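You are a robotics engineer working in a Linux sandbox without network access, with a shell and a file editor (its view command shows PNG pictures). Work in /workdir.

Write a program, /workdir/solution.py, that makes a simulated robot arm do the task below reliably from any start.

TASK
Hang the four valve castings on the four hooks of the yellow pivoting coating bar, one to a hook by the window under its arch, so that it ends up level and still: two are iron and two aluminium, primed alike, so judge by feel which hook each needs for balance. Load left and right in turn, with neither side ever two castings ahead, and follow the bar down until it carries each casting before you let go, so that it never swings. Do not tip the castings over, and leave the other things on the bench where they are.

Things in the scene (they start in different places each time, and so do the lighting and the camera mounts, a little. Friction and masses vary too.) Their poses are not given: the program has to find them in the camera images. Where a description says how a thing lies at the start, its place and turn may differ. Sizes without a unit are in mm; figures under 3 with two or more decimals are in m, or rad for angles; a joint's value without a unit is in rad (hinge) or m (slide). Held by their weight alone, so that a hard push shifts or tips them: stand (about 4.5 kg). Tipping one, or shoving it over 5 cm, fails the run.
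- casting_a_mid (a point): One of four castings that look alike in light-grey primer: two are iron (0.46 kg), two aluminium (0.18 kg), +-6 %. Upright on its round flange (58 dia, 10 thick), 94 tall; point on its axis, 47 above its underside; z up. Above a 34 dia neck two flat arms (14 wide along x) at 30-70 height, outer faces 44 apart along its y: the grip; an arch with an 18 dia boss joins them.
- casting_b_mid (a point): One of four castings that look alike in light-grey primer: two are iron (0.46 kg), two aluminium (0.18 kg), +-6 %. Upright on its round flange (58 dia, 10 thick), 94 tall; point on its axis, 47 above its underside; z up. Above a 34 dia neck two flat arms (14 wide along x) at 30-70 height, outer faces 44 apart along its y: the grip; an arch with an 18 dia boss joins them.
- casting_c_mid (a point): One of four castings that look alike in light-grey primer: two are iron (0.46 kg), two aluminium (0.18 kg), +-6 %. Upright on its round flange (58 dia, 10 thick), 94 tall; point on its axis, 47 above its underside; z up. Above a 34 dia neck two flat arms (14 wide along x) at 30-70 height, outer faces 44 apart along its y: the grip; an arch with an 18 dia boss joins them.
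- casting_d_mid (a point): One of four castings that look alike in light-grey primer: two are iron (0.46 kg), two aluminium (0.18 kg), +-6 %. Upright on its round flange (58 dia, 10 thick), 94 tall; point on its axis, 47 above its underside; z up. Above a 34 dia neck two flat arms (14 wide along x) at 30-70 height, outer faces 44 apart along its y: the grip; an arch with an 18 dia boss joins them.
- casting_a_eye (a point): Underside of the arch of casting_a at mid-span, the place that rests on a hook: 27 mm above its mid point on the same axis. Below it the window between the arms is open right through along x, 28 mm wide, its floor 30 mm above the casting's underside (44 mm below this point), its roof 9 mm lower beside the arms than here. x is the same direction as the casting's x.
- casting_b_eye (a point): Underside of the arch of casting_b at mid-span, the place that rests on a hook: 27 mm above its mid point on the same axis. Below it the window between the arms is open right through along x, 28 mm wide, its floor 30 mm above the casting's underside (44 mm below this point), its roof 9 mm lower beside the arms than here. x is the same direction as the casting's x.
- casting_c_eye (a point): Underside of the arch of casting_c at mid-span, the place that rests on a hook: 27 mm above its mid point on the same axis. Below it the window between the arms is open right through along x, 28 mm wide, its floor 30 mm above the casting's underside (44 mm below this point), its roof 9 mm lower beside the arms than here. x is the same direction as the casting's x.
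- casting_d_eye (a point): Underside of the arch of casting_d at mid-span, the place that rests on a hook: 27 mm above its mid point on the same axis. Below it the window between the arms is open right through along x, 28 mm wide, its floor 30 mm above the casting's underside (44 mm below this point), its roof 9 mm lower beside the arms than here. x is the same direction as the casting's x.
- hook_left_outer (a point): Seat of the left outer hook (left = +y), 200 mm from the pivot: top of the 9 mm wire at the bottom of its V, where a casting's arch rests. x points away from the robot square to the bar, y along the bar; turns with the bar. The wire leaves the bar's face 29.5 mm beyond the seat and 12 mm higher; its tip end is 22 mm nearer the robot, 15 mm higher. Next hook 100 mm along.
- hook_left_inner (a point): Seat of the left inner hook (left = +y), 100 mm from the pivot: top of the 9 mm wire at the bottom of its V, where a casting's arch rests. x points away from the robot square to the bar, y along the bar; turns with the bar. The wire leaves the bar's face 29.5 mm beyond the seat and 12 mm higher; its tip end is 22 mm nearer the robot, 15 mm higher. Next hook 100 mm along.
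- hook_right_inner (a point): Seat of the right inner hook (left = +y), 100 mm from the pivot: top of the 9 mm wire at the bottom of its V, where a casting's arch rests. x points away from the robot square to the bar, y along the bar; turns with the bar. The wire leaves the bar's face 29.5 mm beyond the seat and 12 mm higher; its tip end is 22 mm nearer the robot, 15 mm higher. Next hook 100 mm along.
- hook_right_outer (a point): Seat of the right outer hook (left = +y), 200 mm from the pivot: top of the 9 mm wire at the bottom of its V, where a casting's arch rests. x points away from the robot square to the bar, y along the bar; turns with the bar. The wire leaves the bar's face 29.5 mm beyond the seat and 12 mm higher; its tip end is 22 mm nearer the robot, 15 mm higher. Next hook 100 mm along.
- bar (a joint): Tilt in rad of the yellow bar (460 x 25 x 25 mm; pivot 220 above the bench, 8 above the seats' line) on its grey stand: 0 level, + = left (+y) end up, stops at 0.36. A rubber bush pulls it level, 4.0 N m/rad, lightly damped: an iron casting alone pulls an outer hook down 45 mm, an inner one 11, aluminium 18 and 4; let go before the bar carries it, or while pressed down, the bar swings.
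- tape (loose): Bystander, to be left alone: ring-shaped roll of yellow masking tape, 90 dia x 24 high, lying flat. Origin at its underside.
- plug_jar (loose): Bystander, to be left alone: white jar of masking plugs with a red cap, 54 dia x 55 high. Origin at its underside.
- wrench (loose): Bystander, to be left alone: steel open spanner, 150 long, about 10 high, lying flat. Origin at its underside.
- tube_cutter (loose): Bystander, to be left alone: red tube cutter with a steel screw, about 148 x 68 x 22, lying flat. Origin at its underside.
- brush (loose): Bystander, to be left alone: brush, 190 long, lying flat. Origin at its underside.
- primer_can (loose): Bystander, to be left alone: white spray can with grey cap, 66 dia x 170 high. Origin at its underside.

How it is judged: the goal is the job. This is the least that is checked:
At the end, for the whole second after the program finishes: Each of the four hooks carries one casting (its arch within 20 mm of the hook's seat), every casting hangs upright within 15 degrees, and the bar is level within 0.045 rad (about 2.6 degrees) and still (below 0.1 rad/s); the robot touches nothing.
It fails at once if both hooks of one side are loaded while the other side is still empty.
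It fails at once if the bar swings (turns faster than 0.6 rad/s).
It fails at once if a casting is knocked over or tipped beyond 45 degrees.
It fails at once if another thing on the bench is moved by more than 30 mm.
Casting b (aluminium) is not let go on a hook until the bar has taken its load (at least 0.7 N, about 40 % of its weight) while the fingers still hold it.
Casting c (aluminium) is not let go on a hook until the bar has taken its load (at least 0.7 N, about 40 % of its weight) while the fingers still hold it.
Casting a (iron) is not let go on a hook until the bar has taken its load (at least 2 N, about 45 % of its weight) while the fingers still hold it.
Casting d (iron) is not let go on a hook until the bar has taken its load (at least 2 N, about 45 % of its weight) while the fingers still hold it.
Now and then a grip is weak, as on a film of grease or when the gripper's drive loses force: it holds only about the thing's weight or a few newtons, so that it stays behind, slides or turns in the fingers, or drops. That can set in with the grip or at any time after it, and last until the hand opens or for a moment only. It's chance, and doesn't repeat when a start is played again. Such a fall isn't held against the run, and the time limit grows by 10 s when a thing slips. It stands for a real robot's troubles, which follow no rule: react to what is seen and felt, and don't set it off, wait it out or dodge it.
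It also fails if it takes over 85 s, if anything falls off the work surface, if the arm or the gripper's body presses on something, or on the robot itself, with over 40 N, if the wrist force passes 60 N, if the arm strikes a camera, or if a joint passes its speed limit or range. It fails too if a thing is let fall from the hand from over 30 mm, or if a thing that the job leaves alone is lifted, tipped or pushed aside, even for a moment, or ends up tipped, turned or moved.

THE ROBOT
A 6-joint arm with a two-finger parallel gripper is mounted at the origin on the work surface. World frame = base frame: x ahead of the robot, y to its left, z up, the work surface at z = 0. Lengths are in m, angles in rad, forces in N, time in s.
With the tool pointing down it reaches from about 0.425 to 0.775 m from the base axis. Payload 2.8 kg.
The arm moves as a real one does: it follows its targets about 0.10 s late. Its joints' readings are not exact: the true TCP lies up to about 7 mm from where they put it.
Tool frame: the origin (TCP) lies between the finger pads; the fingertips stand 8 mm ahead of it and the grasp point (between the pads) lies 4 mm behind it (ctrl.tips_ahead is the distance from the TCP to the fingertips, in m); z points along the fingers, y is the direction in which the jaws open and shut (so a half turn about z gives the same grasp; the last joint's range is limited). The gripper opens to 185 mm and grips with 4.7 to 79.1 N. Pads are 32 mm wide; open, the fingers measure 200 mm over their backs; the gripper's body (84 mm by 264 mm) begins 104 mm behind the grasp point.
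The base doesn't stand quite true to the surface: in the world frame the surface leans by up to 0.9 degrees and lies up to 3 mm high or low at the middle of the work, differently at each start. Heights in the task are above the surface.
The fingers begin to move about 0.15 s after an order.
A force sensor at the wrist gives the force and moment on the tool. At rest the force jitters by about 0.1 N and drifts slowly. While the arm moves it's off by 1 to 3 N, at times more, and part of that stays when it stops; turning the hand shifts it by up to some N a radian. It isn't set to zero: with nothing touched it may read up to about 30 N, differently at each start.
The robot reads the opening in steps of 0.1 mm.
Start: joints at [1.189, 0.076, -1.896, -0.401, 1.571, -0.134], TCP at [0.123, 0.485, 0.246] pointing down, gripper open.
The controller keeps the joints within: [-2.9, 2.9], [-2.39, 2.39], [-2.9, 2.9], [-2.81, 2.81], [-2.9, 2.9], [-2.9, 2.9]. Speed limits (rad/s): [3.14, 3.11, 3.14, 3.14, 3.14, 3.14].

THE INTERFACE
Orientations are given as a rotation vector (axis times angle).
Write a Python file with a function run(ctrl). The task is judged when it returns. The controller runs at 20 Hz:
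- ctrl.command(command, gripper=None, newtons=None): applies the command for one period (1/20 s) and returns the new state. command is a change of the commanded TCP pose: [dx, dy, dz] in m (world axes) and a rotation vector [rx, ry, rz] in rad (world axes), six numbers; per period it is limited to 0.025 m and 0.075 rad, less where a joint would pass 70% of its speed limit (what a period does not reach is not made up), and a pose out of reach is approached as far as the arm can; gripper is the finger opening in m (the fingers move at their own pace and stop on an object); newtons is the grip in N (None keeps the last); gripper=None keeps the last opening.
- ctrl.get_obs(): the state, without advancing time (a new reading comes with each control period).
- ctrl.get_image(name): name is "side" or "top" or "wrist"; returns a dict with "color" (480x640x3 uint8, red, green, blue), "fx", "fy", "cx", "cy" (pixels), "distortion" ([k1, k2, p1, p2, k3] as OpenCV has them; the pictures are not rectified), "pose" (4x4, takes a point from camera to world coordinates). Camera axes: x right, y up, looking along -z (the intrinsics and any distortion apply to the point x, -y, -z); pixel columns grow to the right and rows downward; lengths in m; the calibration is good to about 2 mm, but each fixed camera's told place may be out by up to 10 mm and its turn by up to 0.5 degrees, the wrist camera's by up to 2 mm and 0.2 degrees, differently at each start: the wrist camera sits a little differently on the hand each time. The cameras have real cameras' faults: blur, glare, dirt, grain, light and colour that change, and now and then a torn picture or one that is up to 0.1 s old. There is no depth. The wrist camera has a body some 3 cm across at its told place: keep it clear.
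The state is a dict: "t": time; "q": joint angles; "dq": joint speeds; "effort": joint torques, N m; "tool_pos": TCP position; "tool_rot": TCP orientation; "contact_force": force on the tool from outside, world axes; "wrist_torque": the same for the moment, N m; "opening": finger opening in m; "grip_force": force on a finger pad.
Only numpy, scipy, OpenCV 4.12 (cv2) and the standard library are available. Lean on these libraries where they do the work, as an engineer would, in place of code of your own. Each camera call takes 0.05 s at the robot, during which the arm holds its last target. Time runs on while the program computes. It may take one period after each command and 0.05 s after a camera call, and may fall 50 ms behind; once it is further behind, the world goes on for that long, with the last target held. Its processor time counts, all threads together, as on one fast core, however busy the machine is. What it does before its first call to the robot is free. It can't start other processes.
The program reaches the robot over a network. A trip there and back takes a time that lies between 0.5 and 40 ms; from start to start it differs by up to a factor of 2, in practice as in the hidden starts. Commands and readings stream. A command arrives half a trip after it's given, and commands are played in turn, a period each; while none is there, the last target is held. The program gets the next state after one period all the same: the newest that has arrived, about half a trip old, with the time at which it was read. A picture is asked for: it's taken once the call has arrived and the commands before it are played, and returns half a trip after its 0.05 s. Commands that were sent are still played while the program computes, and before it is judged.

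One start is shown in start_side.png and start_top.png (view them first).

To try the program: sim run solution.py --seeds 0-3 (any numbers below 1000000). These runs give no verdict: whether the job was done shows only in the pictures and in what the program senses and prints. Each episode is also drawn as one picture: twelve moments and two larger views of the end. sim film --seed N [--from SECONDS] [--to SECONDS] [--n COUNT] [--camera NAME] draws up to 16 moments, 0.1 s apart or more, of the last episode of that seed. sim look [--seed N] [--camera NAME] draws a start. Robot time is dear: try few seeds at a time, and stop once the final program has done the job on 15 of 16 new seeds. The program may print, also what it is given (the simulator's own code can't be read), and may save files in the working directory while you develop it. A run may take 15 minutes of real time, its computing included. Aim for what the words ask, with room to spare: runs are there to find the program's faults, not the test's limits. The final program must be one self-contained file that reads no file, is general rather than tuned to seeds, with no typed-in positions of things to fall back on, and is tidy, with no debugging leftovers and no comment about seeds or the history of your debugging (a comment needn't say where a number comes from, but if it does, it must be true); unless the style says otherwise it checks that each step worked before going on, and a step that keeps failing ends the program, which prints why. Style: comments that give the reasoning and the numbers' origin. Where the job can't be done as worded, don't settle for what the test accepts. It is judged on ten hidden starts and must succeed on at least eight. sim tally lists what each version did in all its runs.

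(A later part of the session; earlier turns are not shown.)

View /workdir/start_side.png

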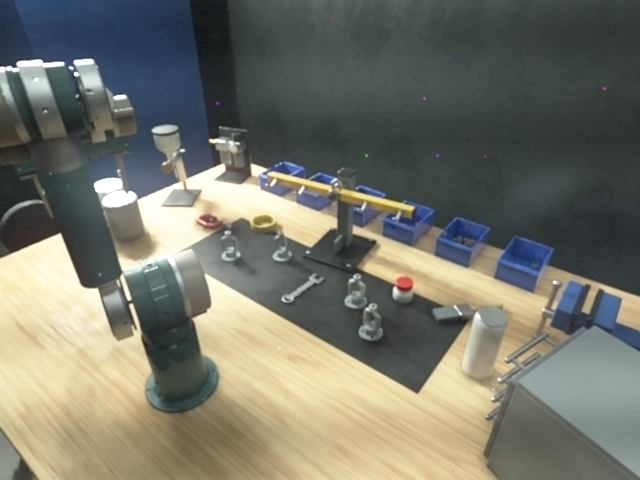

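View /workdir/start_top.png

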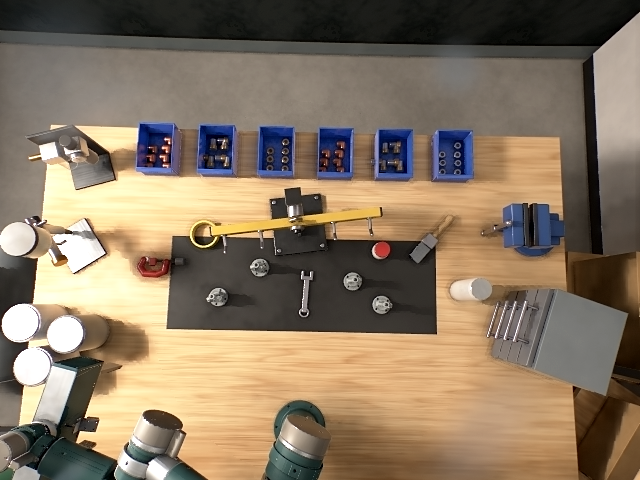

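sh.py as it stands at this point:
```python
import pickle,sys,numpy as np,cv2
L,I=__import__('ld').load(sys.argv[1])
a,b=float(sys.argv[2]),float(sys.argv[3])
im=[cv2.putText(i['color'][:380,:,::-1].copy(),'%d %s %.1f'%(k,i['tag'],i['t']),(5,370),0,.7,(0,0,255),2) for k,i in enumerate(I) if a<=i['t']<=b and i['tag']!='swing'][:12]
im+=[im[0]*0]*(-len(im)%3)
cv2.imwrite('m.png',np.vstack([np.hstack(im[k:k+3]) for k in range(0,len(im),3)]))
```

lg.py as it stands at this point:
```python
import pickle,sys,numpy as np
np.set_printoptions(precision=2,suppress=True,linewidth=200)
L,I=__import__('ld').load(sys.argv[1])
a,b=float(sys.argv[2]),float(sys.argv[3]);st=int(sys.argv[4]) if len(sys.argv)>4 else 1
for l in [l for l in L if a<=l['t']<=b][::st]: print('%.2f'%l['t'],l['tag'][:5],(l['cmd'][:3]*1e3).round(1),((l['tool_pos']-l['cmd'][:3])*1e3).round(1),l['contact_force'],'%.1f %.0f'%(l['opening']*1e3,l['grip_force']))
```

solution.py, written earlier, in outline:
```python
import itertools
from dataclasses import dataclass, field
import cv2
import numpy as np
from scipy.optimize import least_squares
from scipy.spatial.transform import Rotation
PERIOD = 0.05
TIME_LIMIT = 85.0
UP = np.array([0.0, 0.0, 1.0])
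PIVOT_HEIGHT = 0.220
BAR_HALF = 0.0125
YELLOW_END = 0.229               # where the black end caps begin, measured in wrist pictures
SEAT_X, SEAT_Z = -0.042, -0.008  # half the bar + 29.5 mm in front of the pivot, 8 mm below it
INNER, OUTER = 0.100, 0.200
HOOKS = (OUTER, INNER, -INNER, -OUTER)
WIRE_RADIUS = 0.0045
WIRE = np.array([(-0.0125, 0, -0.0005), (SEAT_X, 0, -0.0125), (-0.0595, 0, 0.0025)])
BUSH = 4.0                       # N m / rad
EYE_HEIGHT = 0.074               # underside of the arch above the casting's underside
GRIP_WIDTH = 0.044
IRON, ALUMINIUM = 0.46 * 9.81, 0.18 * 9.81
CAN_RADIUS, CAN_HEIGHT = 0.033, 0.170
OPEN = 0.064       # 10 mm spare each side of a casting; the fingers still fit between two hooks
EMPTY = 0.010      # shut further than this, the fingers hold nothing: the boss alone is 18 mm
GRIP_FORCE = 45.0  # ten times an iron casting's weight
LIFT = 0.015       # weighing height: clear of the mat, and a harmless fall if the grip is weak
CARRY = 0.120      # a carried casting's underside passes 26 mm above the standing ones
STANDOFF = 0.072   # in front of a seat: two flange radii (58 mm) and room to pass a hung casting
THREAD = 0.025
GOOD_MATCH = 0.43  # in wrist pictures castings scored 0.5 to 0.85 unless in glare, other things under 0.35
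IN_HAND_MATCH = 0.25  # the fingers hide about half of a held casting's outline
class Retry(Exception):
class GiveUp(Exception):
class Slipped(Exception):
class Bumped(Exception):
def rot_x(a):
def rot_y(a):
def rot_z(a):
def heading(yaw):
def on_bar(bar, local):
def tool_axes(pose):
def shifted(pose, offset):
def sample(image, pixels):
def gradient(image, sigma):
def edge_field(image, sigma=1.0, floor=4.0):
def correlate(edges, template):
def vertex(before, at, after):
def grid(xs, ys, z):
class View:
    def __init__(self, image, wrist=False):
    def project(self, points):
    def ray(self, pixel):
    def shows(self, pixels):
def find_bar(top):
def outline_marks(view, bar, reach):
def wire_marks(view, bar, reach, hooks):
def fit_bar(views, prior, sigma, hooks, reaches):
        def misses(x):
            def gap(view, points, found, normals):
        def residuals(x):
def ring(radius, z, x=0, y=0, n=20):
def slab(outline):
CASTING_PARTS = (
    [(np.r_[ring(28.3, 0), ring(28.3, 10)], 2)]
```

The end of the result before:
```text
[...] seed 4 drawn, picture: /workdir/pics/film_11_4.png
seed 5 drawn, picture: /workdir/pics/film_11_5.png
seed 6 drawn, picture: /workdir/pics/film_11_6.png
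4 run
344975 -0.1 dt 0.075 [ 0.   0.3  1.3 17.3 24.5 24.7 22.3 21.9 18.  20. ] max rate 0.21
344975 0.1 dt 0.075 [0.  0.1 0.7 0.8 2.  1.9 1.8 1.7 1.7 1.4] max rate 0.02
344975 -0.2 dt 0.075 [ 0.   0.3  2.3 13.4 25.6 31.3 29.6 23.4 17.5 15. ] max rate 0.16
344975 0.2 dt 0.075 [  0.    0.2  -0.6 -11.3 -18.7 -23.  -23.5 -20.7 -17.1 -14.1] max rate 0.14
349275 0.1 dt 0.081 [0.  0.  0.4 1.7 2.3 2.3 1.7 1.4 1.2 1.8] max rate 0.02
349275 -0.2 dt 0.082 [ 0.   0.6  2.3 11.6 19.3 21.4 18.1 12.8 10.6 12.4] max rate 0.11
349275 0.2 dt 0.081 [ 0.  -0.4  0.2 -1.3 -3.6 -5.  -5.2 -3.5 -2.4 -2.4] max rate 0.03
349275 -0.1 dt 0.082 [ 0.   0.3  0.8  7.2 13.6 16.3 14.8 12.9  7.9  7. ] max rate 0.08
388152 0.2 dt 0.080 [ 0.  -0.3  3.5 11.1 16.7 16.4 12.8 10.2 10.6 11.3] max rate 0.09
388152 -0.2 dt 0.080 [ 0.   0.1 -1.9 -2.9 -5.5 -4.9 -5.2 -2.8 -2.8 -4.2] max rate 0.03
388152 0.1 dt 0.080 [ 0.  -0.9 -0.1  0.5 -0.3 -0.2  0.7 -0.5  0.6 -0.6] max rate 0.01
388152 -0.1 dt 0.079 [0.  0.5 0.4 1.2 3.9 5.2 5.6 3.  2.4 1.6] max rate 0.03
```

```bash
cd /workdir; cat > t11.py <<'E'
from solution import *
import solution as S,ld,sys
np.set_printoptions(precision=2,suppress=True,linewidth=220)
for key in (350228,388152,349275,344975,1):
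  L,I=ld.load(key);row=[]
  for k,i in enumerate(I):
    o=i['obs']
    if i['tag']=='pick' and o['opening']<.05:
        v=View(i,1);A=Rotation.from_rotvec(o['tool_rot']).as_matrix();yaw=np.arctan2(A[1,0],A[0,0]);f=o['tool_pos']-.047*UP
        s=match_casting(v,f,np.radians(np.arange(-4,4.1,1)),10,lambda a:rot_z(yaw)@rot_y(a));f=s.foot(f[2])
        D=np.arange(-.006,.04,.002)
        px=np.array([v.project((CASTING_POINTS-CASTING_MIDDLE)@(rot_z(yaw)@rot_y(s.angle)).T+f+CASTING_MIDDLE-d*UP) for d in D])
        c=np.floor(px.min((0,1))).astype(int)-3;sz=np.ceil(px.max((0,1))).astype(int)+4-c
        T=[casting_template(p-c,sz) for p in px];print(key,'lean %.0f'%np.degrees(np.arcsin(A[2,0])),end=': ');print(*row);row=[]
    if i['tag'] in('pick','slide','aim') and o['opening']<.05:
        w=View(i,1);e=w.edges[c[1]:c[1]+sz[1],c[0]:c[0]+sz[0]];sc=np.array([correlate(e,t)[0,0] for t in T]);j=sc[1:-1].argmax()+1
        row.append('%s %.1f(%.2f)'%(i['tag'][0],(D[j]+.002*vertex(*sc[j-1:j+2]))*1e3,sc[j]))
  print(*row)
L,I=ld.load(388152)
lb=I[-1]['lb']
for i in I:
    if i['tag'] in('confirm','await_rest') and i['t']>56 and i['t']<58.5:
        b=fit_bar([View(i,1)],lb,[0.004, 0.004, 0.003, 0.01, 0.012],[],(9,4));print(i['t'],None if b is None else (b-lb)*1e3)
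import itertools
for key in (388152,349275,344975):
  L,I=ld.load(key)
  for t,g in itertools.groupby(L,lambda l:l['tag']):
    if t=='thread':
        F=np.array([l['contact_force'] for l in g]);F-=F[:3].mean(0);print(key,F[-25:].min(0),F[-25:].max(0),F[-5:].mean(0))
E
python3 t11.py; python3 sh.py 388152 48 57.2
```

View /workdir/m.png

```text
350228 lean 20: 
350228 lean 20: p 0.1(0.75) s 0.4(0.74) a 0.5(0.74) s 0.8(0.74)
350228 lean 20: p 0.6(0.76) s 0.6(0.75) a 0.4(0.74) s 0.4(0.74)
350228 lean 20: p 0.7(0.75) s 0.7(0.75) a 0.9(0.74) s 0.9(0.74)
350228 lean 20: p 0.5(0.75) s 0.3(0.74) a 1.0(0.74) s 0.8(0.74)
p 0.1(0.75) s 0.1(0.74) a 0.4(0.74) s 0.4(0.74)
388152 lean 0: 
388152 lean 0: p -0.2(0.60) s -0.3(0.59) a -0.0(0.55)
388152 lean 0: p -0.2(0.59) s -0.1(0.59) a 5.1(0.49) s 5.0(0.47)
388152 lean 0: p -0.1(0.60) s -0.0(0.61) a -0.2(0.53)
p -0.5(0.62) s -0.5(0.63) a -0.6(0.56)
349275 lean 20: 
349275 lean 7: p 2.8(0.79) s 2.9(0.79) a 3.2(0.77)
349275 lean 0: p 0.7(0.63) s 0.6(0.63) a 0.8(0.55)
349275 lean 0: p -0.5(0.56)
349275 lean 0: p -0.1(0.56) s -0.1(0.54) a 0.2(0.60)
p -0.1(0.65) s -0.1(0.66) a -0.6(0.53)
344975 lean 7: 
344975 lean 7: p -0.9(0.63) s -0.9(0.63) a -1.0(0.52)
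344975 lean 0: p -0.9(0.55) s -0.6(0.55) a -0.6(0.49)
344975 lean 0: p -0.3(0.64) s -0.3(0.63) a -0.9(0.50)
p -1.7(0.43) s -3.3(0.46) a -0.1(0.58)
1 lean 7: 
1 lean 0: p 0.0(0.57) a 0.7(0.47)
1 lean 7: p 0.2(0.59) a 0.5(0.51)
1 lean 0: p -0.5(0.53) a 0.1(0.51)
p -0.2(0.60) a 0.1(0.58)
56.9 [ 2.   -3.8   0.56  7.07 37.84]
56.975 [ 2.11 -4.21  0.58  7.58 40.58]
57.1083 [ 2.23 -6.51  0.44 11.19 54.33]
57.2333 [ 2.09 -2.37  0.43  4.5  29.64]
57.3667 [ 2.09 -3.37  0.53  6.6  36.05]
57.4917 [ 2.18 -5.45  0.48  9.85 48.37]
57.625 [ 1.99 -3.77  0.56  7.97 38.75]
57.75 [ 2.02 -2.22  0.41  4.5  28.19]
57.8833 [ 2.   -3.98  0.6   8.12 40.43]
58.0083 [ 2.12 -1.53  0.26  2.9  23.34]
58.1417 [ 1.97 -3.18  0.54  6.76 35.55]
58.2667 [ 2.02 -2.09  0.42  4.76 28.56]
58.4 [ 2.   -4.3   0.57  8.39 42.36]
388152 [-0.82  0.07 -0.19] [0.61 4.55 0.57] [-0.07  0.69  0.24]
388152 [-0.55 -0.34 -0.33] [0.12 0.29 0.59] [-0.22  0.    0.08]
388152 [-0.76 -0.15 -0.31] [0.49 0.64 0.58] [-0.71 -0.1   0.15]
388152 [-0.75 -0.12 -0.17] [0.42 0.7  0.48] [-0.3   0.22  0.14]
349275 [-1.14 -0.44 -1.54] [0.47 0.88 1.07] [-0.53  0.25  0.55]
349275 [-0.45 -0.47 -0.47] [0.89 0.42 0.24] [ 0.14 -0.17 -0.04]
349275 [-0.39 -0.39 -0.45] [0.56 0.6  0.24] [-0.07 -0.07 -0.04]
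349275 [-0.59 -0.44 -0.45] [0.51 0.44 0.68] [-0.11  0.16  0.08]
344975 [-0.43 -0.53 -1.04] [0.54 0.32 0.78] [-0.12  0.26 -0.07]
344975 [-0.09 -0.67 -0.1 ] [0.78 0.44 0.47] [ 0.23 -0.24 -0.  ]
344975 [-0.28 -0.74 -0.33] [0.81 0.26 0.6 ] [ 0.03 -0.65 -0.05]
344975 [-0.75 -0.32 -0.7 ] [0.25 0.36 0.14] [-0.26 -0.04 -0.47]
```

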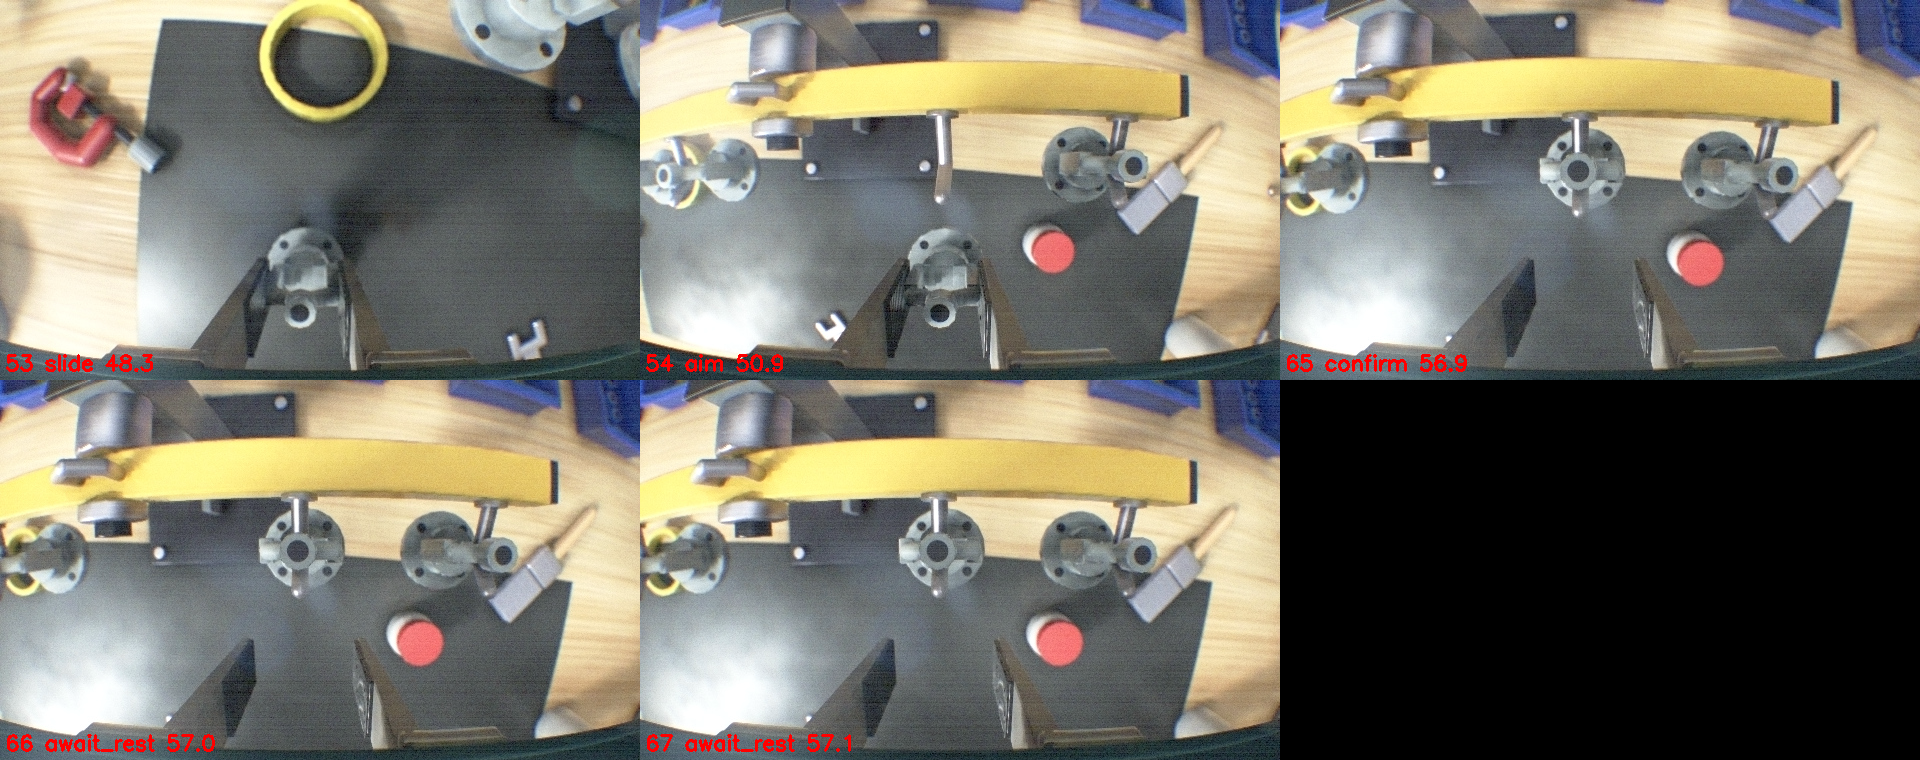

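```bash
cd /workdir; python3 lg.py 388152 13.2 15.2 2; cat > t12.py <<'E'
from solution import *
import solution as S,ld,sys
np.set_printoptions(precision=1,suppress=True,linewidth=220)
for key in (388152,349275,344975,348380,350228,353008,1):
  L,I=ld.load(key)
  for mode in (0,1):
    def V(i):
        v=View(i,1)
        if mode: v.yellow=v.yellow/(v.rgb.max(-1)+40)*250
        return v
    lb=fit_bar([V(i) for i in I[2:5]],find_bar(View(I[0])),[0.02, 0.02, 0.005, 0.05, 0.012], HOOKS, (24, 12, 6, 4));o=[]
    for i in [i for i in I if i['tag']=='aim'][:4]:
        e=lb+[0,0,0,0,-sum(y*w for y,w in i['hung'].items())/4];v=V(i)
        b=fit_bar([v],e,[0.004, 0.004, 0.003, 0.01, 0.012],[y for y in HOOKS if y not in i['hung']],(9,4))
        if b is None:o.append(None);continue
        p,px,n,en=outline_marks(v,b,4);r=((v.project(on_bar(b,p))-px)*n).sum(1)
        o.append('%s %.1f/%.1f'%((b-e)*1e3,np.median(r[~en]),np.std(r)))
    print(key,mode,lb*1e3,*o)
E
python3 t12.py
```

```text
13.20 hang [497.8 208.9 209. ] [-0.2 -1.7  3.2] [-3.61 14.62  0.54] 43.8 45
13.30 aim [497.8 208.9 209. ] [-0.   1.1  2.6] [-3.99 12.64  0.16] 43.8 45
13.40 aim [497.8 208.9 209. ] [-0.1  0.8  2. ] [-3.89 12.36  0.14] 43.8 45
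13.58 threa [497.8 208.9 209. ] [-0.1  0.6  1.2] [-3.97 12.17  0.39] 43.8 45
13.68 threa [497.8 208.9 209. ] [-0.2  0.5  0.8] [-3.97 12.05  0.43] 43.8 45
13.78 threa [499. 209. 209.] [-1.4  0.4  0.7] [-4.06 12.17  0.26] 43.8 45
13.88 threa [504.7 209.1 208.8] [-6.   0.6  1.1] [-4.48 11.97  0.53] 43.8 45
13.98 threa [513.5 209.4 208.6] [-10.6   1.4   1.3] [-4.97 13.12  0.2 ] 43.8 45
14.08 threa [522.4 209.6 208.3] [-11.2   1.6   1.3] [-4.47 12.69 -0.14] 43.8 45
14.18 threa [530.5 209.9 208.2] [-9.9  1.2  0.9] [-3.7  12.75  0.36] 43.8 45
14.28 threa [536.6 210.2 208.1] [-7.5  0.6  0.5] [-3.79 12.61  0.66] 43.8 45
14.38 threa [541.7 210.6 208.1] [-5.9  0.2  0.4] [-4.11 12.21  0.48] 43.8 45
14.48 threa [546.7 211.  208.1] [-5.7  0.   0.6] [-3.88 12.5   0.53] 43.8 45
14.58 threa [551.7 211.4 208.1] [-5.8  0.   0.8] [-4.01 12.65  0.63] 43.8 45
14.68 threa [556.6 211.8 208.1] [-5.8  0.   0.9] [-3.67 12.26  0.61] 43.8 45
14.78 threa [561.6 212.1 208.1] [-5.8  0.   0.8] [-4.08 12.75  0.3 ] 43.8 45
14.88 threa [566.6 212.5 208.1] [-5.8  0.   0.8] [-3.94 12.87  0.56] 43.8 45
14.98 threa [571.1 212.9 208.1] [-5.3  0.   0.8] [-4.3  12.31  0.35] 43.8 45
15.08 threa [573.5 213.1 208.1] [-3.   0.2  0.8] [-3.77 12.55  0.57] 43.8 45
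15.18 threa [573.9 213.1 208.1] [-0.4  0.3  0.7] [-3.56 12.56  0.47] 43.8 45
388152 0 [626.2  18.6 217.9  76.9   4.6] [ 2.2 -1.   0.2  0.8 -1. ] 3.4/1.9 [ 2.6  0.1  0.9 -8.   0.6] 1.8/1.2 [ 1.5 -0.6  0.4  1.8  5.9] 2.7/1.4 [ 2.2  0.  -0.2 -1.3 17.8] 3.0/1.6
388152 1 [626.1  18.7 218.1  76.1   3.9] [ 1.1 -0.8  0.9  2.4  0.8] 0.8/1.4 [ 2.9 -0.6  1.7 -9.5 -0.3] 1.6/1.8 [ 0.8 -0.8  0.6 -0.6  8.2] 1.4/1.4 [ 2.1 -0.4 -0.3 -5.3  4.3] 2.4/1.7
349275 0 [582.9  10.3 215.6  43.7  12. ] [-2.9 -0.7 -1.2  1.5  1.1] 1.2/0.8 [ 1.7  0.3 -0.3 -1.5  7.3] 3.8/2.3 [-1.5 -1.1 -0.4  0.  -1.5] 3.4/1.0 [-0.9  0.2 -0.5  1.1 10.9] 3.3/0.9
349275 1 [579.5  10.2 214.6  43.5  12.2] [ 0.6 -0.7 -0.1 -1.3  0.6] 1.7/1.1 [  4.5  -0.4   0.4 -16.9   4. ] 0.3/1.7 [ 1.4  0.1 -0.   2.9 -2.6] 1.6/1.6 [ 1.6  0.   0.4 -2.9  0.9] 2.0/1.6
344975 0 [582.8 -34.2 215.5  44.5   3.7] [ 0.3 -0.2 -0.1  2.5  9.5] 3.7/2.7 [-0.3 -0.9 -0.1  0.1  1.6] 3.8/2.3 [-0.5 -0.1 -0.5  0.7  5.1] 2.6/1.6 [-1.1 -1.2  0.1  1.4 -1.8] 3.0/1.7
344975 1 [579.5 -34.7 216.9  45.3   3.6] [ 1.3  0.2 -1.1 -2.5  2.3] 1.4/1.4 [ 0.6 -6.1  1.5 15.2 39.6] 3.2/1.4 [ 2.7 -0.1  0.8 -5.5  2.3] 0.9/1.3 [ 1.4 -0.6  1.5  3.6 -1.5] 1.5/1.4
348380 0 [ 584.   -68.6  215.  -156.8   12.4] [ 1.6 -0.4 -1.5  3.7 -4.8] 3.8/3.0 [-0.5  0.8  0.  -3.4  3.4] 0.3/1.2 [ 0.1 -0.4 -0.8 -3.3 -4.9] 3.4/2.6 [-0.2  0.6 -0.8  1.5  5.3] 2.6/1.2
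348380 1 [ 580.9  -67.9  215.5 -158.     5.2] [-0.3 -0.4  0.4 -1.5  2.5] 1.4/1.7 [ 2.6 -0.7  0.5 -6.7  3.3] -0.1/1.4 [ 0.3 -0.5 -0.8  0.5  5.8] 1.0/1.5 [ 1.7 -0.1 -0.1  0.2  4.6] 1.3/1.6
350228 0 [ 608.6  -27.1  216.3 -167.9   -5.6] [-1.6  0.8  0.6  0.1  2.5] 1.7/0.9 [-1.6  0.7  0.7 -0.1  2.9] 1.7/0.9 [-1.5  0.8  0.5 -0.3  2.2] 1.9/0.9 [-1.4  0.8  0.4 -0.5  2.2] 1.8/1.0
350228 1 [ 605.   -26.3  217.2 -164.9   -3.2] [ 1.2 -0.5  1.2 -4.2 -0.1] 1.6/1.5 [ 1.3 -0.5  1.2 -4.3  0.2] 1.6/1.4 [ 1.2 -0.5  1.1 -4.4 -0.3] 1.5/1.3 [ 1.4 -0.5  1.1 -5.1  0.5] 1.5/1.3
353008 0 [651.3  29.  214.8 134.3   4.1]
353008 1 [642.6  22.7 230.5 122.  -44.6]
1 0 [604.2 -87.  219.7 -46.5   9.9] [ 1.6 -0.8  0.9 -6.4  2.1] 0.6/0.8 [ 1.  -1.2 -1.5 -0.   5.4] 1.3/1.2 [ 1.8 -1.   0.1 -6.   4.5] 0.2/1.2 [ 1.3 -1.2  0.1  1.7 -0.3] 1.1/1.1
1 1 [604.1 -86.7 219.7 -47.6   9. ] [ 1.6 -1.3  1.3 -6.4  1.3] 0.3/1.1 [ 1.1 -1.5 -1.4  1.1  6.4] 1.2/1.3 [ 1.6 -1.8  0.9 -4.3  2.5] -0.1/1.4 [ 1.2 -1.3  1.8  2.9  0.7] 1.1/1.3
```

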